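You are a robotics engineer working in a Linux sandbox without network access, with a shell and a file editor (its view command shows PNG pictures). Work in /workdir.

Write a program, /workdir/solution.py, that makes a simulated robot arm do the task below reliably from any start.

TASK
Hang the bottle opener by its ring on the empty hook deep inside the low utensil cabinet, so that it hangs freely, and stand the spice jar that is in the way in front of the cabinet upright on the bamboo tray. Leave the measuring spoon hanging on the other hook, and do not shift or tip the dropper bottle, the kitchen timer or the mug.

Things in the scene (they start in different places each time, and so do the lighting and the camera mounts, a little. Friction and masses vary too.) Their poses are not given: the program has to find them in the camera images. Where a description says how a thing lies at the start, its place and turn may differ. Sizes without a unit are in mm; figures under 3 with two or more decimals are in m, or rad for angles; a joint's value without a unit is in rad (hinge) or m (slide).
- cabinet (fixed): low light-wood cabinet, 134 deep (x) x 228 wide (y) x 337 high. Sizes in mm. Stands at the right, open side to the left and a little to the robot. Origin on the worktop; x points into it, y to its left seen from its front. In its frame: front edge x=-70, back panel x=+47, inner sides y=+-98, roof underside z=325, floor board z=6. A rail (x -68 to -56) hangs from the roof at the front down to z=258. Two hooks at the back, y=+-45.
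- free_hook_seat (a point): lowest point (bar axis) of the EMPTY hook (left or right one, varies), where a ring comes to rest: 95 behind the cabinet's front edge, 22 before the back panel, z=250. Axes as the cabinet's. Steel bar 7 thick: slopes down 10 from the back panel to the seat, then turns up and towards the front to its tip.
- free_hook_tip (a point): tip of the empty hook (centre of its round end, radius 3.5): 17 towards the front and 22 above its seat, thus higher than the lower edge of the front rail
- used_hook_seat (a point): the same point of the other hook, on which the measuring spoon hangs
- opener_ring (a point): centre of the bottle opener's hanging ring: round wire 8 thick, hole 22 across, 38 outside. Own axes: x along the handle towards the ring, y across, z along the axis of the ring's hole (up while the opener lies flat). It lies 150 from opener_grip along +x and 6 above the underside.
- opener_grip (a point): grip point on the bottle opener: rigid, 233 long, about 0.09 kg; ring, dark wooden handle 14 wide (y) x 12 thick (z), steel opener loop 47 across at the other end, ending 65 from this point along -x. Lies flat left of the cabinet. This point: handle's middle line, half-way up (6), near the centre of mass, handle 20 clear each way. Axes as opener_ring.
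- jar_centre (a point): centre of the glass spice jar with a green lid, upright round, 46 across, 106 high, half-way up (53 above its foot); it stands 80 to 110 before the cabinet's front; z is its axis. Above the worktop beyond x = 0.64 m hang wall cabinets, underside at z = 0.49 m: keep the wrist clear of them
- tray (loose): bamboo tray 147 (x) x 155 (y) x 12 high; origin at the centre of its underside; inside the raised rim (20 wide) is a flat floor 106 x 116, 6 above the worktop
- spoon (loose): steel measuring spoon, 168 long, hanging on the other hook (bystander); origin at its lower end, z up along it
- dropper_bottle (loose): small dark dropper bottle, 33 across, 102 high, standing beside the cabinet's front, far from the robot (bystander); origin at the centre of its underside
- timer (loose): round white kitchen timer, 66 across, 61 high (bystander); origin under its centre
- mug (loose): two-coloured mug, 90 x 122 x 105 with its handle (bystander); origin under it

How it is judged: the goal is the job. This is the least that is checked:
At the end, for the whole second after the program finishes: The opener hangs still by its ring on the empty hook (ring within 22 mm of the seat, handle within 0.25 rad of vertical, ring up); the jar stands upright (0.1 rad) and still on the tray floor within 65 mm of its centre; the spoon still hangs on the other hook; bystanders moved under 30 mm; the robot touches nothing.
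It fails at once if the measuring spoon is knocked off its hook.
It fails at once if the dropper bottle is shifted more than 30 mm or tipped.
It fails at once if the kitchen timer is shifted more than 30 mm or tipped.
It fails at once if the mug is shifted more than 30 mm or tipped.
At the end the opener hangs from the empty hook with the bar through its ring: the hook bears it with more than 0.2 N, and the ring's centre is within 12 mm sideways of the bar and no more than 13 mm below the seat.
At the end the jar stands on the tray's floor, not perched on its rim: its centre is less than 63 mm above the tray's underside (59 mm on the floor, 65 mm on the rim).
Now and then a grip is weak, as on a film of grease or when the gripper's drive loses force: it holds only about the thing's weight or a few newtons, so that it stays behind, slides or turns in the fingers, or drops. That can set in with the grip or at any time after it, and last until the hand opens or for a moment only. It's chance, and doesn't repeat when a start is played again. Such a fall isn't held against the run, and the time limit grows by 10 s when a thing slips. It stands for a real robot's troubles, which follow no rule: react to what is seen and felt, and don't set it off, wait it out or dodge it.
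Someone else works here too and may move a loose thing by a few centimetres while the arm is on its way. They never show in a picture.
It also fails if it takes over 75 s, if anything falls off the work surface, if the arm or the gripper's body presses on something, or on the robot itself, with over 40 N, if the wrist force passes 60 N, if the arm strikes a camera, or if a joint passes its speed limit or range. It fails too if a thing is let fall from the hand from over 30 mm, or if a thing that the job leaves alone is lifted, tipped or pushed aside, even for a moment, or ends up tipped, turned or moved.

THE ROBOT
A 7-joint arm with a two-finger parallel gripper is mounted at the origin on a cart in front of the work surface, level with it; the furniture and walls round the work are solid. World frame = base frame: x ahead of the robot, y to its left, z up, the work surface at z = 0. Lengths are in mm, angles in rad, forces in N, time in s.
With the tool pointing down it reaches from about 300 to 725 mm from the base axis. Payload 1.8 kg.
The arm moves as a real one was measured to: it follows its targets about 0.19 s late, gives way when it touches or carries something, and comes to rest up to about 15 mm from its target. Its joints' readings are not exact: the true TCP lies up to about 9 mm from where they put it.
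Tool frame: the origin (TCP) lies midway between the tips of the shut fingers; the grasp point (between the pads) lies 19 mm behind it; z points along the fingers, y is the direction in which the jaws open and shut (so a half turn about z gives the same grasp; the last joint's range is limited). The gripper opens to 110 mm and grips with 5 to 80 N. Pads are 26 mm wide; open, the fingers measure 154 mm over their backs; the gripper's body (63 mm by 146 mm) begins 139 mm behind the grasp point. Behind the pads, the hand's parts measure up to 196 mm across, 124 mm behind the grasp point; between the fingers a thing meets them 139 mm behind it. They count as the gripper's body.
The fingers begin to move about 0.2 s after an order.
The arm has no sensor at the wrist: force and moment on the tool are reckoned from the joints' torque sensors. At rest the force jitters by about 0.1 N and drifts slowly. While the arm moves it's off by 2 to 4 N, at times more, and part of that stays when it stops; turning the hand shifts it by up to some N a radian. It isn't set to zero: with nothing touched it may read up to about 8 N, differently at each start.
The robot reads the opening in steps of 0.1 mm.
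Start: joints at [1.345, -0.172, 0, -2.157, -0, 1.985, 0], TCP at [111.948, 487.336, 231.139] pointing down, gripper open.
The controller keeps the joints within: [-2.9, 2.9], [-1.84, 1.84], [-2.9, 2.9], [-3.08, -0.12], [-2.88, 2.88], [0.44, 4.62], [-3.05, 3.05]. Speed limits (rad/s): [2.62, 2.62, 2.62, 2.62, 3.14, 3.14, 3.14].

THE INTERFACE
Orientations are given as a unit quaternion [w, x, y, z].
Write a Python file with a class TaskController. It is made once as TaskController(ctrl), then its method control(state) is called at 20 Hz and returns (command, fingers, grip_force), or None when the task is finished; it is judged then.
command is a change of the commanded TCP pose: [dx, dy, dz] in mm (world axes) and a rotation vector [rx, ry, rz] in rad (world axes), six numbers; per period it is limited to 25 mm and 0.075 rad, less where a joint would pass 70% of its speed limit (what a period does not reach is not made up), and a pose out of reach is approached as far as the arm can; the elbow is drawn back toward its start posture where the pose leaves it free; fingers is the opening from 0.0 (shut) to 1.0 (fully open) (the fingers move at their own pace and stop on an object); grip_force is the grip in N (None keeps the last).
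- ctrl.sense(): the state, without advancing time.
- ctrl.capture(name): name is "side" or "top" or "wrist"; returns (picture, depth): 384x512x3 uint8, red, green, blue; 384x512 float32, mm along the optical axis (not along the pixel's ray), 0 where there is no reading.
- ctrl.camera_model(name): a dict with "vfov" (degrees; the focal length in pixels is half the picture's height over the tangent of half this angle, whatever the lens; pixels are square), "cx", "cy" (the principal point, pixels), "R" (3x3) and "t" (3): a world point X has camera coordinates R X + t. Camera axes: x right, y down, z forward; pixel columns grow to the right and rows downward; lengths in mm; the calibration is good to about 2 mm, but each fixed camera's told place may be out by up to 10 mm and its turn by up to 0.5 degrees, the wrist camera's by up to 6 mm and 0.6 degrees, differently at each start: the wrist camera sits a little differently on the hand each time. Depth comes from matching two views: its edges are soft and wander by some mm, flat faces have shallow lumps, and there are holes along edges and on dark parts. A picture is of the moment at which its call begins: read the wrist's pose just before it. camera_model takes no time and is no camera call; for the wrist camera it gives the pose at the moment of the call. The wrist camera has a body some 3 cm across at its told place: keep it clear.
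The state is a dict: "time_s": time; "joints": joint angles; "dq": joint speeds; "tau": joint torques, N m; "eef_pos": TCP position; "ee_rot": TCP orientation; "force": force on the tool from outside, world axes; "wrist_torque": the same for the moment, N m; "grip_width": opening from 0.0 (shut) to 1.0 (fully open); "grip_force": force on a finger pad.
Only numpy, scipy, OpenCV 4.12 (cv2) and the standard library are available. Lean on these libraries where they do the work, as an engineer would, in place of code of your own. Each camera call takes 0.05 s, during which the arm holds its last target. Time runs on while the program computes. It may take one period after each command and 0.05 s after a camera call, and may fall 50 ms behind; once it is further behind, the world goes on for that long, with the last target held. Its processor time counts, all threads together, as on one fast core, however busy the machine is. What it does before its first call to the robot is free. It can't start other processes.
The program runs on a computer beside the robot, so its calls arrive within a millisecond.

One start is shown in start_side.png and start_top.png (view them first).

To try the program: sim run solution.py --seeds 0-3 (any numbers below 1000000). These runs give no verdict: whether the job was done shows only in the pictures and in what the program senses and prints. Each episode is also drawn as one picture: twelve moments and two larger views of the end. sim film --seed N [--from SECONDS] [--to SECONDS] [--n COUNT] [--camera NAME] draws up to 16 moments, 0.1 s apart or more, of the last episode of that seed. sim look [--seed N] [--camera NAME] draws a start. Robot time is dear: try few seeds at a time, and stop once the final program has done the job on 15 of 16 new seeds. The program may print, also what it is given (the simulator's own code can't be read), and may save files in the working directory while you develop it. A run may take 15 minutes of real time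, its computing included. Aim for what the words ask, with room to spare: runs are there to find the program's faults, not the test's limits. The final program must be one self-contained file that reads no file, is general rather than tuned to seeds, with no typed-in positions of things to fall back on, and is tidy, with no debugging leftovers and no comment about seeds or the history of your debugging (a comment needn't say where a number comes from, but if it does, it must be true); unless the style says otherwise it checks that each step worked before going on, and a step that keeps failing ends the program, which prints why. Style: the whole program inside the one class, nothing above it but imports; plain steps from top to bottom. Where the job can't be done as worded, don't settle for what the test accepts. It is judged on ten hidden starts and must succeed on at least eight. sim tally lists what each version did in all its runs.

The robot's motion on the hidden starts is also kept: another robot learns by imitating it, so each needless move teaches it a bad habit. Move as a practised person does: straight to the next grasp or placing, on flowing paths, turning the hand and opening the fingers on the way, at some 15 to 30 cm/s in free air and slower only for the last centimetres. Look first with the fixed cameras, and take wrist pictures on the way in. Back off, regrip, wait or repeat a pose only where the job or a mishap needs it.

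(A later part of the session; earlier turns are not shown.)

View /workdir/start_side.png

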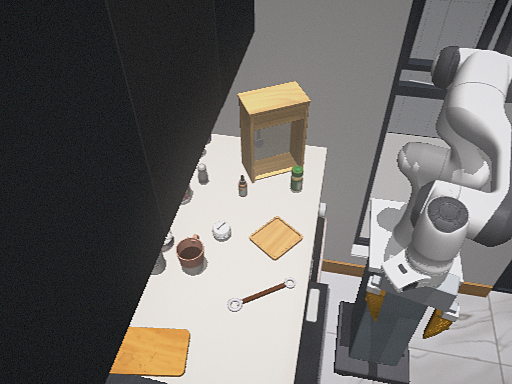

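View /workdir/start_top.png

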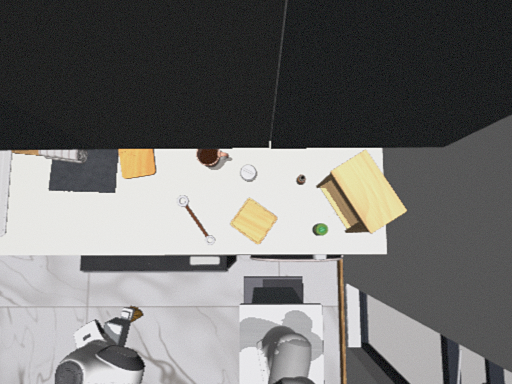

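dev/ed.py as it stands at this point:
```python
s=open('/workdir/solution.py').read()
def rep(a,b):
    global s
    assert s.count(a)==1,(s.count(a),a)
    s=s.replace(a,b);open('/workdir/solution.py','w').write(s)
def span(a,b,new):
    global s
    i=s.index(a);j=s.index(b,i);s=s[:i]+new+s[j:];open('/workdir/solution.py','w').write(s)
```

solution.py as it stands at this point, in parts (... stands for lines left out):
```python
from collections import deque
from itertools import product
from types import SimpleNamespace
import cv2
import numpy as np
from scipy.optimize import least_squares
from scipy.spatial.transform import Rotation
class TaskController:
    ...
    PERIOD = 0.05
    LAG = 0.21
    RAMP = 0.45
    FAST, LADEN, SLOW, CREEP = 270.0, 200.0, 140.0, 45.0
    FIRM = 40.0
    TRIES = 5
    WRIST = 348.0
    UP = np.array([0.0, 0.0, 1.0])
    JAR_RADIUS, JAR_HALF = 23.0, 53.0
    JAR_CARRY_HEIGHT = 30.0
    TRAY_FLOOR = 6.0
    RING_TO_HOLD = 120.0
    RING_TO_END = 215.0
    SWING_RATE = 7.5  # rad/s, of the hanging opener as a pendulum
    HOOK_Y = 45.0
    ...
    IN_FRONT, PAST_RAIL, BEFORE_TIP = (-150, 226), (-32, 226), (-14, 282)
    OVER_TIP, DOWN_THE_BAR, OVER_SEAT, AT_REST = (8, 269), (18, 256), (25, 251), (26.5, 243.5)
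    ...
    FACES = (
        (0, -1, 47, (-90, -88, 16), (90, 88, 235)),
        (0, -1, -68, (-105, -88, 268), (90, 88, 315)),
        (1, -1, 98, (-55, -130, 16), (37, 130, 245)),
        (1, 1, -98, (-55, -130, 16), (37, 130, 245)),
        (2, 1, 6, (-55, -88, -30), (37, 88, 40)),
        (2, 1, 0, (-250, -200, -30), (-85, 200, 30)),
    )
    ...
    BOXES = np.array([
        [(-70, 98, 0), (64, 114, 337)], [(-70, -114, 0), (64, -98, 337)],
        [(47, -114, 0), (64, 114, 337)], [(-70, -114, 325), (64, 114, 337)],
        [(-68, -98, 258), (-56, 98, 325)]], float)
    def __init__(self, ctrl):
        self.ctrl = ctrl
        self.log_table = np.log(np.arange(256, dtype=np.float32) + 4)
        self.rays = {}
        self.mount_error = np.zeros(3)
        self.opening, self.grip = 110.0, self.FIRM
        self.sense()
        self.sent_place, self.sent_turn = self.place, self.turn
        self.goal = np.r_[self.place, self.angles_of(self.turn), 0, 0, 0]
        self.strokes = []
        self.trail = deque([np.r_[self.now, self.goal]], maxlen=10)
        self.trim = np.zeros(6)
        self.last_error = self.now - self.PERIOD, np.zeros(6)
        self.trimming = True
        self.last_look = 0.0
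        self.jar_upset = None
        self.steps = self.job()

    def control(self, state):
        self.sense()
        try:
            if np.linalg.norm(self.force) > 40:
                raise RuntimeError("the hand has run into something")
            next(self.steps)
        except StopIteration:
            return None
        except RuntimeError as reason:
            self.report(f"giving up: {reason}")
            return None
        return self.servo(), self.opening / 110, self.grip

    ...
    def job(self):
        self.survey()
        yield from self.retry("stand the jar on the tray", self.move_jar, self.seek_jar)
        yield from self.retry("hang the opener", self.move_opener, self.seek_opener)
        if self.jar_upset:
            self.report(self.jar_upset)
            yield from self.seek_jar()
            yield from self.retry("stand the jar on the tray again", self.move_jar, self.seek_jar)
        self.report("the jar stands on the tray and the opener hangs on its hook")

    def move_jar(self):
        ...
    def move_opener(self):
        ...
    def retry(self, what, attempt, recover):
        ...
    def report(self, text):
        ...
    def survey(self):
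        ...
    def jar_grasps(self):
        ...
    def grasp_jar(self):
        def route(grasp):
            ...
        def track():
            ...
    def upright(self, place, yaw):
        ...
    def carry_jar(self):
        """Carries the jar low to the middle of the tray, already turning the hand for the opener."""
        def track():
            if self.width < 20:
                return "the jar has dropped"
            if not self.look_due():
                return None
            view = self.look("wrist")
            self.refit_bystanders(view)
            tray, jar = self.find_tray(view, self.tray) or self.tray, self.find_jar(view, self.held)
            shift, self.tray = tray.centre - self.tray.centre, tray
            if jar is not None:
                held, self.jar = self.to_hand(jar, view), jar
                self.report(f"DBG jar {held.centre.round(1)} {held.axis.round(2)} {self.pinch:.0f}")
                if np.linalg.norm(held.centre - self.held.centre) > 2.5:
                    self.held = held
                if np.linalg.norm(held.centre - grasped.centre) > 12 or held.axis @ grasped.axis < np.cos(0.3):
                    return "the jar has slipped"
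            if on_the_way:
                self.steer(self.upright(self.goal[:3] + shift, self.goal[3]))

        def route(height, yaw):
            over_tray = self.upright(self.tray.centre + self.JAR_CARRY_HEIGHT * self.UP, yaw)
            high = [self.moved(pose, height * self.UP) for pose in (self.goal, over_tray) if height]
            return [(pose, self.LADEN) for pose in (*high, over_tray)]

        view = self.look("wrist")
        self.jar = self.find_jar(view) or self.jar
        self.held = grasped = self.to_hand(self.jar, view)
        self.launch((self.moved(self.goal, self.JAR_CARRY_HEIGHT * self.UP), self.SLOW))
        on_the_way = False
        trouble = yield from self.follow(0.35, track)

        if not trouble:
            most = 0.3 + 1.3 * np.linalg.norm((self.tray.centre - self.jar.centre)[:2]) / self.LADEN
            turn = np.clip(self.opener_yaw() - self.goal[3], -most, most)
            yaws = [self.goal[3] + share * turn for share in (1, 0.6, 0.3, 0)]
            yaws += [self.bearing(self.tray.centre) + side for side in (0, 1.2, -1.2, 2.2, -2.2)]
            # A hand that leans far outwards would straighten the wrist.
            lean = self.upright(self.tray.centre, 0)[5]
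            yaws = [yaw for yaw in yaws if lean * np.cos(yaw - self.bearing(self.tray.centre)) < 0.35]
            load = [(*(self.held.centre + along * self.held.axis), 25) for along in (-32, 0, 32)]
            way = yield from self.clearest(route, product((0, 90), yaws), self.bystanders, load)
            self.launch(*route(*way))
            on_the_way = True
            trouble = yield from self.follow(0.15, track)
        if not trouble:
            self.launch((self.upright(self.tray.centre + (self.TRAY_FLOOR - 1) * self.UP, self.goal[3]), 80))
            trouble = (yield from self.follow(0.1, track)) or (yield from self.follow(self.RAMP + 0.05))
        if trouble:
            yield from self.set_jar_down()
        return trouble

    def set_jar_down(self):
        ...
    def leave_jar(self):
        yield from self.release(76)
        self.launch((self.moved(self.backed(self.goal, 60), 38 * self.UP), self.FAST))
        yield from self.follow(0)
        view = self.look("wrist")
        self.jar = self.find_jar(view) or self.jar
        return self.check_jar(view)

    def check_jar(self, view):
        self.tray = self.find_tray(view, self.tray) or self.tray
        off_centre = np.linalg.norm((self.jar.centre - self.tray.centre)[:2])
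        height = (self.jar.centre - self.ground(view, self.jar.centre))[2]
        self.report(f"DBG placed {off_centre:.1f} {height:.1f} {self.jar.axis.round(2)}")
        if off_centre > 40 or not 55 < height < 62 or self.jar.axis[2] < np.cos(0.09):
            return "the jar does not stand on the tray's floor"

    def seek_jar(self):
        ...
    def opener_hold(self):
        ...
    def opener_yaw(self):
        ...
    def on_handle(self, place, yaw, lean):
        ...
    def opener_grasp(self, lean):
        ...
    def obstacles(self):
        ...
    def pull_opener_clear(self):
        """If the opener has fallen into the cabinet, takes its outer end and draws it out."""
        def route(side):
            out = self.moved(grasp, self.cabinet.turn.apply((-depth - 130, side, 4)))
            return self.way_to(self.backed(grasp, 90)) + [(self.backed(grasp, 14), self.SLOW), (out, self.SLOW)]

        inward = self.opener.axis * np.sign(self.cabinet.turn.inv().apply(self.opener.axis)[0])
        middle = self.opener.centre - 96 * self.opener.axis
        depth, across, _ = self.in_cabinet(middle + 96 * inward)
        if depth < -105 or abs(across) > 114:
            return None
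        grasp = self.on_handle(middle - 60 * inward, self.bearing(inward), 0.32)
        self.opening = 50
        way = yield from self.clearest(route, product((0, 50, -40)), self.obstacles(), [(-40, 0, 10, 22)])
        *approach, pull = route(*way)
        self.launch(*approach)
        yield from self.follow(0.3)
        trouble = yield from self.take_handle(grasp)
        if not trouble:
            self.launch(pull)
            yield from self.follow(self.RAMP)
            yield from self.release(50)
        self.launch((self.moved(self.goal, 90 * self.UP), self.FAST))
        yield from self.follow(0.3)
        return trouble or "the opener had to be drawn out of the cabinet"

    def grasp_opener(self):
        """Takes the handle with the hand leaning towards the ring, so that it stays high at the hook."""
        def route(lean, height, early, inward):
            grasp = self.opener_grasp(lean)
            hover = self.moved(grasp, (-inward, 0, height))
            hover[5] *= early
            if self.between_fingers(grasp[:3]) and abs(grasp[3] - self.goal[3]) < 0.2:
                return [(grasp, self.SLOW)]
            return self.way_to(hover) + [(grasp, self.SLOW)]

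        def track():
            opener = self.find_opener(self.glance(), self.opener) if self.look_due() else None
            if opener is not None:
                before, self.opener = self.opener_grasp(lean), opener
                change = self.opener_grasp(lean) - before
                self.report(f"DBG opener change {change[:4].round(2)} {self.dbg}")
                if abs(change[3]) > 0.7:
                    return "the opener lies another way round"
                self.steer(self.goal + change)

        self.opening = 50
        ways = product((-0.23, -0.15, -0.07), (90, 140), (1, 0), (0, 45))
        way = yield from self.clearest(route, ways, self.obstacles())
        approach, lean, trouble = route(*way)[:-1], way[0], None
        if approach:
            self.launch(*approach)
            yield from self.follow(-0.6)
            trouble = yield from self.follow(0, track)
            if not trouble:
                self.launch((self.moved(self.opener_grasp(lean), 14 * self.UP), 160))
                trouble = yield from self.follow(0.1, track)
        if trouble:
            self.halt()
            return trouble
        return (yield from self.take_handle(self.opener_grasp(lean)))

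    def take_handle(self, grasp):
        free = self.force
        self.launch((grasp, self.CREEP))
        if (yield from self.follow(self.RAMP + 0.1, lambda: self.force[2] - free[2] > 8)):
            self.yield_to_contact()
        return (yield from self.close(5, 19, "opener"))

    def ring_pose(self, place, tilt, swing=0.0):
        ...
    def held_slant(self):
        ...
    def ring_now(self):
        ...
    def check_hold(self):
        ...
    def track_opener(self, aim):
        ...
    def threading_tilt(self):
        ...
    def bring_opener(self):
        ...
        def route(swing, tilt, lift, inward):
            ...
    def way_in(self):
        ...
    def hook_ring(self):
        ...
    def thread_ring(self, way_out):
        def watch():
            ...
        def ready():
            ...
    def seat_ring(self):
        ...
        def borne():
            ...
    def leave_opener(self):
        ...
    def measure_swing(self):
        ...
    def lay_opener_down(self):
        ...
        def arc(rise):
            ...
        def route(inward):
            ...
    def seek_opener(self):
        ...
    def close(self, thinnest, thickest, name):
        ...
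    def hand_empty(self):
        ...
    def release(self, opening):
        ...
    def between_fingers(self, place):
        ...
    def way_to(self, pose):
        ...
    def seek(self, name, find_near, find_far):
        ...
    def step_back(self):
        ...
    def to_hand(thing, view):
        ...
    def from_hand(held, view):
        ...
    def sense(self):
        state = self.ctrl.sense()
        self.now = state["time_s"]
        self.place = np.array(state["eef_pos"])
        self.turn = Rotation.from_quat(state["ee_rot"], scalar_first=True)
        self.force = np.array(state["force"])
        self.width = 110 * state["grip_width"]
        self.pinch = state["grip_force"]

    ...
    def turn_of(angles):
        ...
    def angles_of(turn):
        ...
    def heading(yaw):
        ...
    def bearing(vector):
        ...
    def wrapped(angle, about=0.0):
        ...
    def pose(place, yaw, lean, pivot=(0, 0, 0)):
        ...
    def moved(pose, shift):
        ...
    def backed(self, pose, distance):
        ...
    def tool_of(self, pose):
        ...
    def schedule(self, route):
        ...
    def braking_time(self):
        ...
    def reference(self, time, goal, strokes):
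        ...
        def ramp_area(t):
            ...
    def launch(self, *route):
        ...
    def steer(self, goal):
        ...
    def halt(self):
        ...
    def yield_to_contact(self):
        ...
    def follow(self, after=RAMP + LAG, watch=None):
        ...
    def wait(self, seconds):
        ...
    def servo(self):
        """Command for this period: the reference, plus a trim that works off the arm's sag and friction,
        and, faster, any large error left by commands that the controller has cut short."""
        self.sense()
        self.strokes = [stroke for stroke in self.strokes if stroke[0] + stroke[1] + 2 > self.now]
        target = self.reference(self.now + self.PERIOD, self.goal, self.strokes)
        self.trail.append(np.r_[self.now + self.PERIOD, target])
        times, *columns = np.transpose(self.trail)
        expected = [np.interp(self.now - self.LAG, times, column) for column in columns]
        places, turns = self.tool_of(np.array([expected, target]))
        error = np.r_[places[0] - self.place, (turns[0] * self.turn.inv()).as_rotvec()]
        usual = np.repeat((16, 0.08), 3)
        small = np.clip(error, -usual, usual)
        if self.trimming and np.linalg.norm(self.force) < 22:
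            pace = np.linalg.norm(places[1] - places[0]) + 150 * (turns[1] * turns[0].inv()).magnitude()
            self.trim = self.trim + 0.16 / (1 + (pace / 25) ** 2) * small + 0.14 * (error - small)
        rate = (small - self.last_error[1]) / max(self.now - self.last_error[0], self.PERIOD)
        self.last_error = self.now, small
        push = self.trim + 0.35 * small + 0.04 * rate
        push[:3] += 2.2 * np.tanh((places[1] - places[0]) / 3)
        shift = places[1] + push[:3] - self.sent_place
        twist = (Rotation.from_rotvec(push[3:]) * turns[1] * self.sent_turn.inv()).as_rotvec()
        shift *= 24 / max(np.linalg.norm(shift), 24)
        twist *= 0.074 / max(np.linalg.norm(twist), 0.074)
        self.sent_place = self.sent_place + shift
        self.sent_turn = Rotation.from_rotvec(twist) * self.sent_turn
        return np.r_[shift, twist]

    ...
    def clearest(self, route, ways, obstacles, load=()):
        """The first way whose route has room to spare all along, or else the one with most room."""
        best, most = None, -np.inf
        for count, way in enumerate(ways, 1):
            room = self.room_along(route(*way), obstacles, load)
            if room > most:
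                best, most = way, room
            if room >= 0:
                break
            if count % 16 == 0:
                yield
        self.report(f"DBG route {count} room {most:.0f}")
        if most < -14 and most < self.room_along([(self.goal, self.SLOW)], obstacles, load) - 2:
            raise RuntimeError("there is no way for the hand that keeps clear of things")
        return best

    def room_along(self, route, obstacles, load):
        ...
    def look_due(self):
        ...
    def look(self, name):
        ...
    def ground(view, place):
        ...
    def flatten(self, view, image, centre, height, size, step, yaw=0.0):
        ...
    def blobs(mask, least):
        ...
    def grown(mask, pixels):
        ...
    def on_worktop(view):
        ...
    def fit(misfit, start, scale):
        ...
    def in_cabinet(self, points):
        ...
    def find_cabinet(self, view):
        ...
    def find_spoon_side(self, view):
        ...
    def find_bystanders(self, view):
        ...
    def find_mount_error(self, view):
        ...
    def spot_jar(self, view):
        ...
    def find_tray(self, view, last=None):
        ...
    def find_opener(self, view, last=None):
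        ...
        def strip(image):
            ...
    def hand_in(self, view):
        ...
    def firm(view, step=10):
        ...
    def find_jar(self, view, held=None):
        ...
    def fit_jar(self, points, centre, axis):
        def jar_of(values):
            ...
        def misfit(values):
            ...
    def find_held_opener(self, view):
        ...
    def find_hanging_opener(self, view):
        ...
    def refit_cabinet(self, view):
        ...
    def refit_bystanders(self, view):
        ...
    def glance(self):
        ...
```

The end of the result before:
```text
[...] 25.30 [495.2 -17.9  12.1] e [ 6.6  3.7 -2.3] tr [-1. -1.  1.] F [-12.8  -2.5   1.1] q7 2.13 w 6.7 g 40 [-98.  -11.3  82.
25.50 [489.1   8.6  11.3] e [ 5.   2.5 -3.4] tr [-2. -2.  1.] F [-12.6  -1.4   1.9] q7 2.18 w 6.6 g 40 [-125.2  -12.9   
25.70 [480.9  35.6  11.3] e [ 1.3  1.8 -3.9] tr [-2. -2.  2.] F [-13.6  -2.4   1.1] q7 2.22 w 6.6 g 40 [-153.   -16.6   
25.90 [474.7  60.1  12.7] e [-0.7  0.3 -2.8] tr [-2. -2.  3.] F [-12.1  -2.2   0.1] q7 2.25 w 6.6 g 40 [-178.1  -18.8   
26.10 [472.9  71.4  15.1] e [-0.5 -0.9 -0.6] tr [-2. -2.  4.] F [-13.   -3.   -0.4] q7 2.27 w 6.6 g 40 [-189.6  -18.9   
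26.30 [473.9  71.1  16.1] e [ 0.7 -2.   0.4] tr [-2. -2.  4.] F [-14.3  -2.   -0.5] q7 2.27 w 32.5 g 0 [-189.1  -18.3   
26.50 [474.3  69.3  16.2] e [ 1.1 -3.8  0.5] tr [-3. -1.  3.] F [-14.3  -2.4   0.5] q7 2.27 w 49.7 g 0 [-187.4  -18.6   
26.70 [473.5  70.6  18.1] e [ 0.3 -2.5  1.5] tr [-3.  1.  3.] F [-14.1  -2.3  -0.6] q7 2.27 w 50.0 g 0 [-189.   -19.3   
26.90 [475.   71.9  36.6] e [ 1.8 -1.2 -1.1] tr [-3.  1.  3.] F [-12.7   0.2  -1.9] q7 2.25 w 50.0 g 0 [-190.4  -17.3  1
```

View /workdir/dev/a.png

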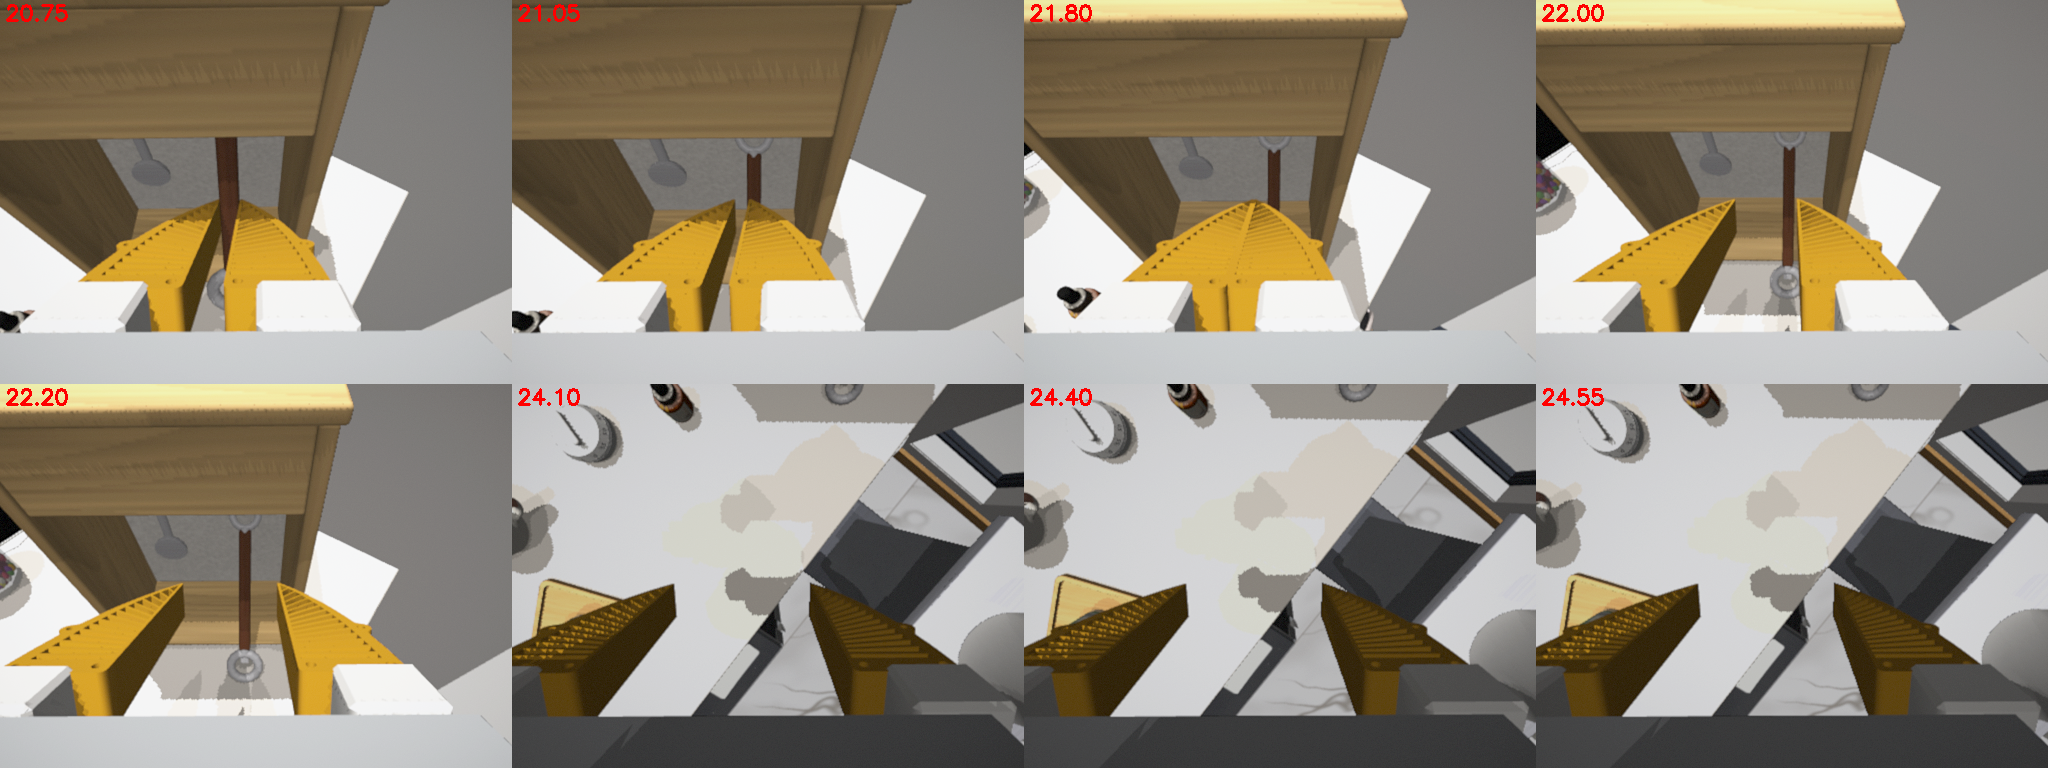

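```bash
cd /workdir && cp solution.py dev/solution_dbg.py && cat > dev/patch12.py <<'E'
import sys,re;sys.path.insert(0,'dev')
import ed
from ed import *
ed.s=''.join(l for l in ed.s.splitlines(True) if 'DBG' not in l and 'self.dbg' not in l)
rep('''        self.mount_error = np.zeros(3)
''','''        self.mount_error = np.zeros(3)
        self.force_zero = np.array(ctrl.sense()["force"])
''')
rep('self.force = np.array(state["force"])','self.force = state["force"] - self.force_zero')
rep("np.linalg.norm(self.force) < 22","np.linalg.norm(self.force) < 20")
rep("def take_handle(self, grasp):","def take_handle(self, grasp, thinnest):")
rep('self.close(5, 19, "opener")','self.close(thinnest, 19, "opener")')
rep("self.take_handle(self.opener_grasp(lean))","self.take_handle(self.opener_grasp(lean), 5)")
rep("self.take_handle(grasp)\n","self.take_handle(grasp, 2)\n")
rep('''        for count, way in enumerate(ways, 1):''','''        for tried, way in enumerate(ways, 1):''')
rep('''            if count % 16 == 0:
                yield
''','''            if tried % 16 == 0:
                yield  # Keeps the arm served during a long search.
''')
rep('''        self.jar = self.find_jar(view) or self.jar
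        return self.check_jar(view)
''','''        jar = self.find_jar(view)
        if jar is None:
            yield from self.seek_jar()
            view = self.look("wrist")
        self.jar = jar or self.jar
        return self.check_jar(view)
''')
rep('''            return "the jar does not stand on the tray's floor"
''','''            return "the jar does not stand on the tray's floor"
        self.report(f"the jar stands on the tray, {off_centre:.0f} mm from its middle")
''')
rep('''                return None
            self.report("the opener swings")''','''                self.report(f"the opener hangs on the hook, swinging by {swing.max():.3f} rad")
                return None
            self.report(f"the opener swings by {swing.max():.3f} rad")''')
rep('self.report("the jar stands on the tray and the opener hangs on its hook")','self.report("done")')
E
python3 dev/patch12.py; awk 'length>120{print FILENAME":"FNR": "length}' solution.py; python3 -m pyflakes solution.py 2>&1 | head; sed -n 1,330p solution.py
```

```bash
cd /workdir && sed -n 330,700p solution.py
```

```text
solution.py:670: 122
solution.py:1073: 121
solution.py:1090: 124
solution.py:1227: 125
from collections import deque
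from itertools import product
from types import SimpleNamespace

import cv2
import numpy as np
from scipy.optimize import least_squares
from scipy.spatial.transform import Rotation


class TaskController:
    """Stands the spice jar on the tray, then hangs the bottle opener on the empty hook.

    The steps are generators: each `yield` lets one control period pass. A step returns nothing
    if it worked, and otherwise a few words on the trouble.
    A pose is nine numbers: the place of a pivot point, the hand's yaw, roll and lean, and the
    pivot's place in the tool frame. Yaw is the heading of the hand's camera side; a positive
    lean swings the fingers that way. Lengths are in mm, angles in rad.
    """

    PERIOD = 0.05
    LAG = 0.21
    RAMP = 0.45
    FAST, LADEN, SLOW, CREEP = 270.0, 200.0, 140.0, 45.0
    FIRM = 40.0
    TRIES = 5
    WRIST = 348.0
    UP = np.array([0.0, 0.0, 1.0])

    JAR_RADIUS, JAR_HALF = 23.0, 53.0
    JAR_CARRY_HEIGHT = 30.0
    TRAY_FLOOR = 6.0
    RING_TO_HOLD = 120.0
    RING_TO_END = 215.0
    SWING_RATE = 7.5  # rad/s, of the hanging opener as a pendulum
    HOOK_Y = 45.0
    # The ring's centre in the cabinet's frame (x, z) on its way onto the hook.
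    IN_FRONT, PAST_RAIL, BEFORE_TIP = (-150, 226), (-32, 226), (-14, 282)
    OVER_TIP, DOWN_THE_BAR, OVER_SEAT, AT_REST = (8, 269), (18, 256), (25, 251), (26.5, 243.5)
    # Cabinet faces: axis, side it faces, place, and the box of the part of it that is fitted.
    FACES = (
        (0, -1, 47, (-90, -88, 16), (90, 88, 235)),
        (0, -1, -68, (-105, -88, 268), (90, 88, 315)),
        (1, -1, 98, (-55, -130, 16), (37, 130, 245)),
        (1, 1, -98, (-55, -130, 16), (37, 130, 245)),
        (2, 1, 6, (-55, -88, -30), (37, 88, 40)),
        (2, 1, 0, (-250, -200, -30), (-85, 200, 30)),
    )
    # The cabinet as solid boxes: two sides, back, roof, rail.
    BOXES = np.array([
        [(-70, 98, 0), (64, 114, 337)], [(-70, -114, 0), (64, -98, 337)],
        [(47, -114, 0), (64, 114, 337)], [(-70, -114, 325), (64, 114, 337)],
        [(-68, -98, 258), (-56, 98, 325)]], float)

    def __init__(self, ctrl):
        self.ctrl = ctrl
        self.log_table = np.log(np.arange(256, dtype=np.float32) + 4)
        self.rays = {}
        self.mount_error = np.zeros(3)
        self.force_zero = np.array(ctrl.sense()["force"])
        self.opening, self.grip = 110.0, self.FIRM
        self.sense()
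        self.sent_place, self.sent_turn = self.place, self.turn
        self.goal = np.r_[self.place, self.angles_of(self.turn), 0, 0, 0]
        self.strokes = []
        self.trail = deque([np.r_[self.now, self.goal]], maxlen=10)
        self.trim = np.zeros(6)
        self.last_error = self.now - self.PERIOD, np.zeros(6)
        self.trimming = True
        self.last_look = 0.0
        self.jar_upset = None
        self.steps = self.job()

    def control(self, state):
        self.sense()
        try:
            if np.linalg.norm(self.force) > 40:
                raise RuntimeError("the hand has run into something")
            next(self.steps)
        except StopIteration:
            return None
        except RuntimeError as reason:
            self.report(f"giving up: {reason}")
            return None
        return self.servo(), self.opening / 110, self.grip

    # ------------------------------------------------------------------ the job

    def job(self):
        self.survey()
        yield from self.retry("stand the jar on the tray", self.move_jar, self.seek_jar)
        yield from self.retry("hang the opener", self.move_opener, self.seek_opener)
        if self.jar_upset:
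            self.report(self.jar_upset)
            yield from self.seek_jar()
            yield from self.retry("stand the jar on the tray again", self.move_jar, self.seek_jar)
        self.report("done")

    def move_jar(self):
        return (yield from self.grasp_jar()) or (yield from self.carry_jar()) or (yield from self.leave_jar())

    def move_opener(self):
        trouble = (yield from self.pull_opener_clear()) or (yield from self.grasp_opener())
        if trouble:
            return trouble
        trouble = (yield from self.bring_opener()) or (yield from self.hook_ring())
        if trouble and not self.hand_empty():
            self.report(trouble)
            yield from self.lay_opener_down()
            return "the opener has to be taken anew"
        return trouble or (yield from self.leave_opener())

    def retry(self, what, attempt, recover):
        """Repeats an attempt until it reports no trouble."""
        for left in reversed(range(self.TRIES)):
            trouble = yield from attempt()
            if not trouble:
                return
            if not left:
                raise RuntimeError(f"could not {what}: {trouble}")
            self.report(trouble)
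            yield from recover()

    def report(self, text):
        print(f"{self.now:.1f} s: {text}")

    def survey(self):
        """Finds everything with the fixed cameras, and the wrist camera's seat on the hand."""
        top = self.look("top")
        self.cabinet = self.find_cabinet(top)
        self.jar = self.spot_jar(top)
        self.tray = self.find_tray(top)
        self.opener = self.find_opener(top)
        for name in ("cabinet", "jar", "tray", "opener"):
            if getattr(self, name) is None:
                raise RuntimeError(f"the {name} is not to be seen")
        self.bystanders = self.find_bystanders(top)
        self.hook_y = -self.HOOK_Y * self.find_spoon_side(self.look("side"))
        self.mount_error = self.find_mount_error(self.look("wrist"))

    # ------------------------------------------------------------------ the jar

    def jar_grasps(self):
        """Grasp poses, the best first: from above, leaning away from the cabinet, if the jar stands;
        slanting over the lid, so that it can be stood up, if it lies."""
        if self.jar.axis[2] > 0.7:
            outward = self.cabinet.turn.as_euler("ZXY")[0] + np.pi
            yaw = outward if self.place[2] > 200 else self.goal[3]
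            ways = product((-0.12, -0.28), (yaw, outward, outward + 0.3, outward + 0.6, outward - 0.3))
            return [self.pose(self.jar.centre + 20 * self.jar.axis, yaw, lean, (0, 0, -25)) for lean, yaw in ways]
        bearing = self.bearing(self.jar.centre)
        ways = [(self.wrapped(self.bearing(side * self.jar.axis), bearing), -side * slant)
                for slant in (0.75, 0.5, 1.0, 0.3) for side in (1, -1)]
        return [self.pose(self.jar.centre + 8 * self.jar.axis, yaw, lean, (0, 0, -14))
                for yaw, lean in ways if abs(yaw - bearing) < 2.4]

    def grasp_jar(self):
        def route(grasp):
            if self.between_fingers(self.jar.centre) and self.jar.axis[2] > 0.7:
                return [(grasp, self.SLOW)]
            hover = self.backed(grasp, 105)
            legs = self.way_to(hover) + [(grasp, self.SLOW)]
            if (self.place - hover[:3]) @ self.heading(hover[3]) > 200 and len(legs) == 2:
                # Coming in along the camera's heading keeps the jar in view between the fingers.
                legs.insert(0, (self.moved(hover, 90 * self.heading(hover[3]) + 15 * self.UP), self.FAST))
            return legs

        def track():
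            jar = self.find_jar(self.glance()) if self.look_due() else None
            if jar is not None:
                shift, self.jar = jar.centre - self.jar.centre, jar
                self.steer(self.moved(self.goal, shift))
                if descending and np.linalg.norm(shift) > 14:
                    return "the jar is not where it was"

        self.opening, planned, descending = 84, self.jar, False
        grasp, = yield from self.clearest(route, product(self.jar_grasps()), self.bystanders)
        approach = route(grasp)[:-1]
        if approach:
            self.launch(*approach)
            yield from self.follow(-0.5)
            yield from self.follow(0, track)
            yield from self.follow(1.2, lambda: track() or self.jar is not planned)
        shift = self.jar.centre - planned.centre
        descent = self.moved(grasp, shift), self.SLOW
        if np.linalg.norm(shift) > 25 and self.room_along([descent], self.bystanders, ()) < -5:
            return "the jar needs another grasp where it is now"
        self.launch(descent)
        descending = True
        trouble = (yield from self.follow(0.1, track)) or (yield from self.follow(self.RAMP))
        if trouble:
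            self.halt()
            return trouble
        return (yield from self.close(36, 52, "jar"))

    def upright(self, place, yaw):
        """Pose that has the held jar upright with its foot at a place."""
        centre, axis = self.held.centre, self.held.axis
        return self.pose(place, yaw, np.arctan2(axis[0], -axis[2]), centre - self.JAR_HALF * axis)

    def carry_jar(self):
        """Carries the jar low to the middle of the tray, already turning the hand for the opener."""
        def track():
            if self.width < 20:
                return "the jar has dropped"
            if not self.look_due():
                return None
            view = self.look("wrist")
            self.refit_bystanders(view)
            tray, jar = self.find_tray(view, self.tray) or self.tray, self.find_jar(view, self.held)
            shift, self.tray = tray.centre - self.tray.centre, tray
            if jar is not None:
                held, self.jar = self.to_hand(jar, view), jar
                if np.linalg.norm(held.centre - self.held.centre) > 2.5:
                    self.held = held
                if np.linalg.norm(held.centre - grasped.centre) > 12 or held.axis @ grasped.axis < np.cos(0.3):
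                    return "the jar has slipped"
            if on_the_way:
                self.steer(self.upright(self.goal[:3] + shift, self.goal[3]))

        def route(height, yaw):
            over_tray = self.upright(self.tray.centre + self.JAR_CARRY_HEIGHT * self.UP, yaw)
            high = [self.moved(pose, height * self.UP) for pose in (self.goal, over_tray) if height]
            return [(pose, self.LADEN) for pose in (*high, over_tray)]

        view = self.look("wrist")
        self.jar = self.find_jar(view) or self.jar
        self.held = grasped = self.to_hand(self.jar, view)
        self.launch((self.moved(self.goal, self.JAR_CARRY_HEIGHT * self.UP), self.SLOW))
        on_the_way = False
        trouble = yield from self.follow(0.35, track)

        if not trouble:
            most = 0.3 + 1.3 * np.linalg.norm((self.tray.centre - self.jar.centre)[:2]) / self.LADEN
            turn = np.clip(self.opener_yaw() - self.goal[3], -most, most)
            yaws = [self.goal[3] + share * turn for share in (1, 0.6, 0.3, 0)]
            yaws += [self.bearing(self.tray.centre) + side for side in (0, 1.2, -1.2, 2.2, -2.2)]
            # A hand that leans far outwards would straighten the wrist.
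            lean = self.upright(self.tray.centre, 0)[5]
            yaws = [yaw for yaw in yaws if lean * np.cos(yaw - self.bearing(self.tray.centre)) < 0.35]
            load = [(*(self.held.centre + along * self.held.axis), 25) for along in (-32, 0, 32)]
            way = yield from self.clearest(route, product((0, 90), yaws), self.bystanders, load)
            self.launch(*route(*way))
            on_the_way = True
            trouble = yield from self.follow(0.15, track)
        if not trouble:
            self.launch((self.upright(self.tray.centre + (self.TRAY_FLOOR - 1) * self.UP, self.goal[3]), 80))
            trouble = (yield from self.follow(0.1, track)) or (yield from self.follow(self.RAMP + 0.05))
        if trouble:
            yield from self.set_jar_down()
        return trouble

    def set_jar_down(self):
        """After a slip: sets the jar down where it is, upright if there is room, and lets go."""
        self.halt()
        yield from self.wait(0.3)
        if self.width > 20:
            view = self.look("wrist")
            jar = self.find_jar(view, self.held) or self.from_hand(self.held, view)
            self.held = self.to_hand(jar, view)
            foot = jar.centre - self.JAR_HALF * jar.axis
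            on_tray = np.linalg.norm((foot - self.tray.centre)[:2]) < 90
            below = self.ground(view, foot) + (8 if on_tray else 1) * self.UP
            gap = (foot - below)[2] - self.JAR_RADIUS * np.linalg.norm(jar.axis[:2])
            poses = self.upright(below, self.goal[3]), self.moved(self.goal, -max(gap, 0) * self.UP)
            pose, = yield from self.clearest(lambda pose: [(pose, 80)], product(poses), self.bystanders)
            self.launch((pose, 80))
            yield from self.follow(self.RAMP + 0.05)
        yield from self.release(84)

    def leave_jar(self):
        yield from self.release(76)
        self.launch((self.moved(self.backed(self.goal, 60), 38 * self.UP), self.FAST))
        yield from self.follow(0)
        view = self.look("wrist")
        jar = self.find_jar(view)
        if jar is None:
            yield from self.seek_jar()
            view = self.look("wrist")
        self.jar = jar or self.jar
        return self.check_jar(view)

    def check_jar(self, view):
        self.tray = self.find_tray(view, self.tray) or self.tray
        off_centre = np.linalg.norm((self.jar.centre - self.tray.centre)[:2])
        height = (self.jar.centre - self.ground(view, self.jar.centre))[2]
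        if off_centre > 40 or not 55 < height < 62 or self.jar.axis[2] < np.cos(0.09):
            return "the jar does not stand on the tray's floor"
        self.report(f"the jar stands on the tray, {off_centre:.0f} mm from its middle")

    def seek_jar(self):
        self.jar = yield from self.seek("jar", self.find_jar, self.spot_jar)

    # ------------------------------------------------------------------ the opener

    def opener_hold(self):
        return self.opener.centre - self.RING_TO_HOLD * self.opener.axis

    def opener_yaw(self):
        """Yaw that has the ring on the camera's side, as nearly as the last joint's range allows."""
        bearing = self.bearing(self.opener_hold())
        return np.clip(self.wrapped(self.bearing(self.opener.axis), bearing - 0.04), bearing - 2.92, bearing + 2.85)

    def on_handle(self, place, yaw, lean):
        """Pose round the lying handle, with the fingertips' lower corners down on the worktop."""
        return self.pose(place + (13 * abs(np.sin(lean)) - 8.5) * self.UP, yaw, lean)

    def opener_grasp(self, lean):
        return self.on_handle(self.opener_hold(), self.opener_yaw(), lean)

    def obstacles(self):
        upright = abs(self.jar.axis[2])
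        return self.bystanders + [(*self.jar.centre[:2], 55 - 32 * upright, self.jar.centre[2] + 23 + 22 * upright)]

    def pull_opener_clear(self):
        """If the opener has fallen into the cabinet, takes its outer end and draws it out."""
        def route(side):
            out = self.moved(grasp, self.cabinet.turn.apply((-depth - 130, side, 4)))
            return self.way_to(self.backed(grasp, 90)) + [(self.backed(grasp, 14), self.SLOW), (out, self.SLOW)]

        inward = self.opener.axis * np.sign(self.cabinet.turn.inv().apply(self.opener.axis)[0])
        middle = self.opener.centre - 96 * self.opener.axis
        depth, across, _ = self.in_cabinet(middle + 96 * inward)
        if depth < -105 or abs(across) > 114:
            return None
        grasp = self.on_handle(middle - 60 * inward, self.bearing(inward), 0.32)
        self.opening = 50
        way = yield from self.clearest(route, product((0, 50, -40)), self.obstacles(), [(-40, 0, 10, 22)])
        *approach, pull = route(*way)
        self.launch(*approach)
```

```text
        self.launch(*approach)
        yield from self.follow(0.3)
        trouble = yield from self.take_handle(grasp, 2)
        if not trouble:
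            self.launch(pull)
            yield from self.follow(self.RAMP)
            yield from self.release(50)
        self.launch((self.moved(self.goal, 90 * self.UP), self.FAST))
        yield from self.follow(0.3)
        return trouble or "the opener had to be drawn out of the cabinet"

    def grasp_opener(self):
        """Takes the handle with the hand leaning towards the ring, so that it stays high at the hook."""
        def route(lean, height, early, inward):
            grasp = self.opener_grasp(lean)
            hover = self.moved(grasp, (-inward, 0, height))
            hover[5] *= early
            if self.between_fingers(grasp[:3]) and abs(grasp[3] - self.goal[3]) < 0.2:
                return [(grasp, self.SLOW)]
            return self.way_to(hover) + [(grasp, self.SLOW)]

        def track():
            opener = self.find_opener(self.glance(), self.opener) if self.look_due() else None
            if opener is not None:
                before, self.opener = self.opener_grasp(lean), opener
                change = self.opener_grasp(lean) - before
                if abs(change[3]) > 0.7:
                    return "the opener lies another way round"
                self.steer(self.goal + change)

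        self.opening = 50
        ways = product((-0.23, -0.15, -0.07), (90, 140), (1, 0), (0, 45))
        way = yield from self.clearest(route, ways, self.obstacles())
        approach, lean, trouble = route(*way)[:-1], way[0], None
        if approach:
            self.launch(*approach)
            yield from self.follow(-0.6)
            trouble = yield from self.follow(0, track)
            if not trouble:
                self.launch((self.moved(self.opener_grasp(lean), 14 * self.UP), 160))
                trouble = yield from self.follow(0.1, track)
        if trouble:
            self.halt()
            return trouble
        return (yield from self.take_handle(self.opener_grasp(lean), 5))

    def take_handle(self, grasp, thinnest):
        free = self.force
        self.launch((grasp, self.CREEP))
        if (yield from self.follow(self.RAMP + 0.1, lambda: self.force[2] - free[2] > 8)):
            self.yield_to_contact()
        return (yield from self.close(thinnest, 19, "opener"))

    def ring_pose(self, place, tilt, swing=0.0):
        """Pose with the ring at (x, z) of the cabinet's frame, in line with the empty hook, and the
        handle tilted from upright, ring first; `swing` turns it about the vertical."""
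        normal = np.cross(self.held.axis, (0, 1, 0))
        normal /= np.linalg.norm(normal)
        in_hand = Rotation.from_matrix(np.c_[normal, np.cross(self.held.axis, normal), self.held.axis])
        turn = self.cabinet.turn * Rotation.from_euler("ZY", (swing, tilt)) * in_hand.inv()
        place = self.cabinet.place + self.cabinet.turn.apply((place[0], self.hook_y, place[1]))
        return np.r_[place, self.angles_of(turn), self.held.centre]

    def held_slant(self):
        """How far the held opener's ring end is raised from square to the fingers."""
        return np.arctan2(-self.held.axis[2], self.held.axis[0])

    def ring_now(self):
        """The held ring's centre in the cabinet's frame, sideways from the empty hook."""
        return self.in_cabinet(self.place + self.turn.apply(self.held.centre)) - (0, self.hook_y, 0)

    def check_hold(self):
        """Whether the opener still lies in the fingers in a way that lets it be hung."""
        if self.hand_empty():
            return "the opener has dropped"
        if not -0.1 < self.held_slant() < 0.62 or not 85 < np.linalg.norm(self.held.centre) < 145:
            return "the opener has slipped in the fingers"

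    def track_opener(self, aim):
        """Watches the opener in the hand and the cabinet, and keeps the ring headed for its aim."""
        if self.look_due():
            view = self.look("wrist")
            self.refit_cabinet(view)
            self.held = self.find_held_opener(view) or self.held
            if not self.check_hold():
                self.steer(self.ring_pose(*aim))
        return self.check_hold()

    def threading_tilt(self):
        """As square to the hook's bar as the rail lets the fingers be."""
        return min(0.5, 0.88 - self.held_slant())

    def bring_opener(self):
        """Lifts the opener and turns it ring up in front of the cabinet."""
        def route(swing, tilt, lift, inward):
            front = self.ring_pose(self.IN_FRONT, tilt, swing)
            raised = self.moved(self.goal, (-inward, 0.6 * inward, lift))
            legs = [(raised, self.FAST)]
            if raised[3] > 0:
                # Leaning the hand while it points away from the robot would straighten the wrist.
                turned = raised + (front - raised) * (raised[3] + 0.45) / max(raised[3] - front[3], raised[3] + 0.5)
                turned[5] = min(turned[5], 0.1)
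                legs.append((self.moved(turned, (-inward / 2, 0, 0)), self.FAST))
            self.swing, self.tilt = swing, tilt
            return legs + [(front, self.FAST)] + [(self.ring_pose(*aim), speed) for aim, speed in self.way_in()[:2]]

        view = self.look("wrist")
        self.cabinet.seen = np.zeros(3, bool)
        self.held = self.to_hand(self.opener, view)
        self.held = self.find_held_opener(view) or self.held
        self.launch((self.moved(self.goal, 40 * self.UP), self.LADEN))
        load = [(*(self.held.centre - back * self.held.axis), radius)
                for back, radius in ((0, 17), (45, 8), (80, 8), (150, 8), (193, 22))]
        ways = sorted(product((0, 0.2, 0.4), (0.6, 0.85, 1.05, 1.25), (50, 110, 170), (0, 50, 100)),
                      key=lambda way: np.dot(way, (5, 2, 0.012, 0.015)))
        way = yield from self.clearest(route, ways, self.obstacles(), load)
        self.launch(*route(*way)[:-2])
        trouble = yield from self.follow(0, lambda: self.track_opener((self.IN_FRONT, self.tilt, self.swing)))
        if trouble:
            self.halt()
        return trouble

    def way_in(self):
        """Aims and speeds that take the ring under the rail, up, over the hook's tip and to its seat.
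        At the seat the hand is swung away from the side wall, so that the fingers have room to open,
        and it slopes enough to stay above the jar."""
        tilt = self.threading_tilt()
        x, y, _ = self.in_cabinet(self.jar.centre)
        slope = 0.22 if x > -520 and abs(y - self.hook_y) < 140 else 0.15
        return [((self.PAST_RAIL, (self.tilt + tilt) / 2, self.swing / 2), 170),
                ((self.BEFORE_TIP, tilt, self.swing / 4), 110),
                ((self.OVER_TIP, tilt, self.swing / 4), self.CREEP),
                ((self.DOWN_THE_BAR, 0.85 * tilt, self.swing / 4), self.CREEP),
                ((self.OVER_SEAT, max(0, slope - self.held_slant()), 0.1 * np.sign(self.hook_y)), self.CREEP)]

    def hook_ring(self):
        """Puts the ring on the hook; if that fails, comes out the way it went in and tries again."""
        for _ in range(3):
            way_out = []
            trouble = (yield from self.thread_ring(way_out)) or (yield from self.seat_ring())
            if not trouble:
                return None
            self.halt()
            if self.hand_empty():
                if self.ring_now()[0] > self.OVER_TIP[0]:
                    return None  # The hook may have caught it.
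                self.launch((self.backed(self.goal, 70), self.FAST))
                yield from self.follow(0.2)
                return trouble
            self.report(trouble)
            self.launch(*reversed(way_out))
            yield from self.follow(0.3)
            self.held = self.find_held_opener(self.look("wrist")) or self.held
            if self.check_hold():
                return self.check_hold()
        return trouble

    def thread_ring(self, way_out):
        def watch():
            if aim[0][0] > 0 and np.linalg.norm(self.force - free) > 10:
                return "the ring has met the hook"
            trouble = self.track_opener(aim)
            caught = aim[0] == self.OVER_SEAT and not self.hand_empty()
            return None if caught else trouble

        def ready():
            """The ring rises only once the cabinet is measured, and nears the tip only when lined up."""
            miss = self.ring_now() - (aim[0][0], 0, aim[0][1])
            lined_up = np.hypot(miss[1], miss @ (np.sin(aim[1]), 0, np.cos(aim[1]))) < 3.5
            return self.cabinet.seen.all() and (lined_up or aim[0] != self.BEFORE_TIP)

        for aim, speed in self.way_in():
            way_out.append((self.goal, speed))
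            free = self.force
            if aim[0] == self.BEFORE_TIP:
                trim_under_way = self.trim
            if aim[0] == self.OVER_TIP:
                # Joints reverse here: the trim that lined the ring up against their friction would push it aside.
                self.trim = trim_under_way
            self.launch((self.ring_pose(*aim), speed))
            trouble = yield from self.follow(0, watch)
            while not trouble and not ready() and self.now < self.braking_time() + 2:
                trouble = watch()
                yield
            if trouble or not self.cabinet.seen.all():
                return trouble or "the wrist camera has not made out the cabinet"

    def seat_ring(self):
        """Lowers the ring until the hook is felt, or seen, to bear it."""
        def borne():
            too_high = max(self.ring_now()[2] - self.AT_REST[1] - 2, 0)
            return self.force[2] - free[2] > 3.5 + too_high

        yield from self.follow(0.3)
        free = self.force
        self.launch((self.moved(self.goal, (self.AT_REST[1] - self.OVER_SEAT[1] - 13) * self.UP), 40))
        felt = yield from self.follow(self.RAMP + 0.3, borne)
        self.yield_to_contact()
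        view = self.look("wrist")
        self.refit_cabinet(view)
        self.held = self.find_held_opener(view) or self.held
        miss = self.ring_now() - (self.AT_REST[0], 0, self.AT_REST[1])
        if self.hand_empty() or np.linalg.norm(miss) > 9 or (not felt and miss[2] < -6):
            return "the ring is not on the hook"

    def leave_opener(self):
        """Eases the fingers open, draws them straight out, and steadies the opener again if it swings."""
        at_handle = self.goal
        for _ in range(4):
            self.trimming = False
            for opening in np.arange(12.8, 24, 0.6):
                self.opening = opening
                yield
            yield from self.release(28)
            self.launch((self.backed(at_handle, 105), 170))
            yield from self.follow(0.1)
            swing = yield from self.measure_swing()
            if swing is None:
                return "the opener does not hang on the hook"
            if swing[0] < 0.025 and swing[1] < 0.014:
                self.report(f"the opener hangs on the hook, swinging by {swing.max():.3f} rad")
                return None
            self.report(f"the opener swings by {swing.max():.3f} rad")
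            self.launch((self.backed(at_handle, 25), 170), (at_handle, self.CREEP))
            yield from self.follow()
            self.opening, self.grip = 13, 5
            yield from self.wait(0.5)
        raise RuntimeError("the opener hangs on the hook but keeps swinging")

    def measure_swing(self):
        """The hanging opener's swing (inward, sideways), from pictures over most of one beat."""
        terms, slopes = [], []
        for _ in range(8):
            phase = self.SWING_RATE * self.now
            slope = self.find_hanging_opener(self.look("wrist"))
            if slope is not None:
                terms.append((1, np.sin(phase), np.cos(phase)))
                slopes.append(slope)
            if len(slopes) == 5:
                return np.linalg.norm(np.linalg.lstsq(terms, slopes, rcond=None)[0][1:], axis=0)
            yield from self.wait(0.1)

    def lay_opener_down(self):
        """Back where it lay: sets its lower end down and lowers the hand in an arc, the grip slack."""
        def arc(rise):
            place = end + length * (np.cos(rise) * self.heading(yaw) + np.sin(rise) * self.UP)
            return self.pose(place + (1 + 4 * np.sin(rise)) * self.UP, yaw, lean)

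        def route(inward):
            return self.way_to(self.moved(arc(steepest), (-inward, 0, 50))) + [(arc(steepest), self.SLOW)]

        yaw, lean = self.opener_yaw(), -np.clip(self.held_slant(), 0, 0.3)
        end = self.opener.centre - self.RING_TO_END * self.opener.axis
        length = self.RING_TO_END - self.held.centre @ self.held.axis
        steepest = np.clip(self.held_slant() + lean, 0, 1.3)
        load = [(*(self.held.centre - back * self.held.axis), 20) for back in (0, 150, 193)]
        way = yield from self.clearest(route, product((0, 50)), self.obstacles(), load)
        self.launch(*route(*way))
        if (yield from self.follow(self.RAMP, self.hand_empty)):
            return self.halt()
        self.grip = 6
        self.launch(*[(arc(rise), 110) for rise in np.linspace(steepest, 0, int(steepest / 0.4) + 2)[1:]])
        yield from self.follow(self.RAMP + 0.1)
        yield from self.release(50)
        self.launch((self.backed(self.goal, 45), self.SLOW))

    def seek_opener(self):
        """Finds the opener again, and sees whether its fall has upset the jar."""
        self.opening = 70
        self.opener = yield from self.seek("opener", self.find_opener, self.find_opener)
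        view = self.look("wrist")
        jar = self.find_jar(view)
        if jar is not None:
            self.jar = jar
            self.jar_upset = self.check_jar(view)
        elif (self.spot_jar(self.look("top")) or self.jar).centre[2] < 40:
            self.jar_upset = "the jar has fallen over"

    # ------------------------------------------------------------------ the hand

    def close(self, thinnest, thickest, name):
        """Shuts the fingers on a thing and checks the grip."""
        self.opening, self.grip, self.trimming = 0, self.FIRM, False
        yield from self.wait(0.3)
        for _ in range(20):
            width = self.width
            yield
            if abs(self.width - width) < 0.3:
                break
        self.trimming = True
        if not thinnest < self.width < thickest or self.pinch < self.FIRM / 4:
            trouble = f"no firm grip on the {name}: {self.pinch:.0f} N at {self.width:.0f} mm"
            yield from self.release(thickest + 28)
            return trouble

    def hand_empty(self):
        """The pads give, so a held handle may read thin: they must also feel nothing."""
        return self.width < 2 and self.pinch < 2

    def release(self, opening):
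        """Opens the fingers and waits until they are off."""
        self.opening, self.trimming = opening, False
        for _ in range(20):
            if self.width > opening - 6:
                break
            yield
        self.trimming = True

    def between_fingers(self, place):
        x, y, z = self.turn.inv().apply(place - self.place)
        return abs(x) < 35 and abs(y) < 14 and z < 50

    def way_to(self, pose):
        """Legs to a pose; a hand that is down among the things rises first."""
        low = self.tool_of(self.goal)[0][2]
        if low > 125 or np.linalg.norm((self.tool_of(pose)[0] - self.place)[:2]) < 45:
            return [(pose, self.FAST)]
        return [(self.moved(self.goal, (140 - low) * self.UP), self.FAST), (pose, self.FAST)]

    def seek(self, name, find_near, find_far):
        """Finds a thing again once it is at rest: from where the hand is, or else from further back."""
        for stepped_back in (False, True):
            if stepped_back:
                yield from self.step_back()
            last, misses = None, 0
            for _ in range(15):
                yield from self.wait(0.15)
                thing = find_near(self.look("wrist"))
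                if thing is None and stepped_back:
                    thing = find_far(self.look("top")) or find_far(self.look("side"))
                if thing and last and np.linalg.norm(thing.centre - last.centre) < 4:
                    return thing
                last, misses = thing, misses + (thing is None)
                if misses > 2:
                    break
        raise RuntimeError(f"the {name} is lost")

    def step_back(self):
        """Takes the hand up and towards the robot, for a view of the worktop."""
        side = max(self.place[1], self.cabinet.place[1] + 280)
        poses = (self.pose((x, side, 230), yaw, lean) for yaw, lean in ((0, 0.25), (self.goal[3], 0)) for x in (420, 470))
        self.opening = 100
        pose, = yield from self.clearest(self.way_to, product(poses), self.bystanders)
        self.launch(*self.way_to(pose))
        yield from self.follow(self.RAMP)

    @staticmethod
    def to_hand(thing, view):
        to_tool = view.turn.inv()
        return SimpleNamespace(centre=to_tool.apply(thing.centre - view.place), axis=to_tool.apply(thing.axis))

    @staticmethod
    def from_hand(held, view):
        return SimpleNamespace(centre=view.place + view.turn.apply(held.centre), axis=view.turn.apply(held.axis))

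    # ------------------------------------------------------------------ motion

    def sense(self):
        state = self.ctrl.sense()
        self.now = state["time_s"]
        self.place = np.array(state["eef_pos"])
        self.turn = Rotation.from_quat(state["ee_rot"], scalar_first=True)
        self.force = state["force"] - self.force_zero
        self.width = 110 * state["grip_width"]
        self.pinch = state["grip_force"]

    @staticmethod
    def turn_of(angles):
        return Rotation.from_euler("ZXY", np.multiply(angles, (1, 1, -1))) * Rotation.from_euler("x", np.pi)

    @staticmethod
```

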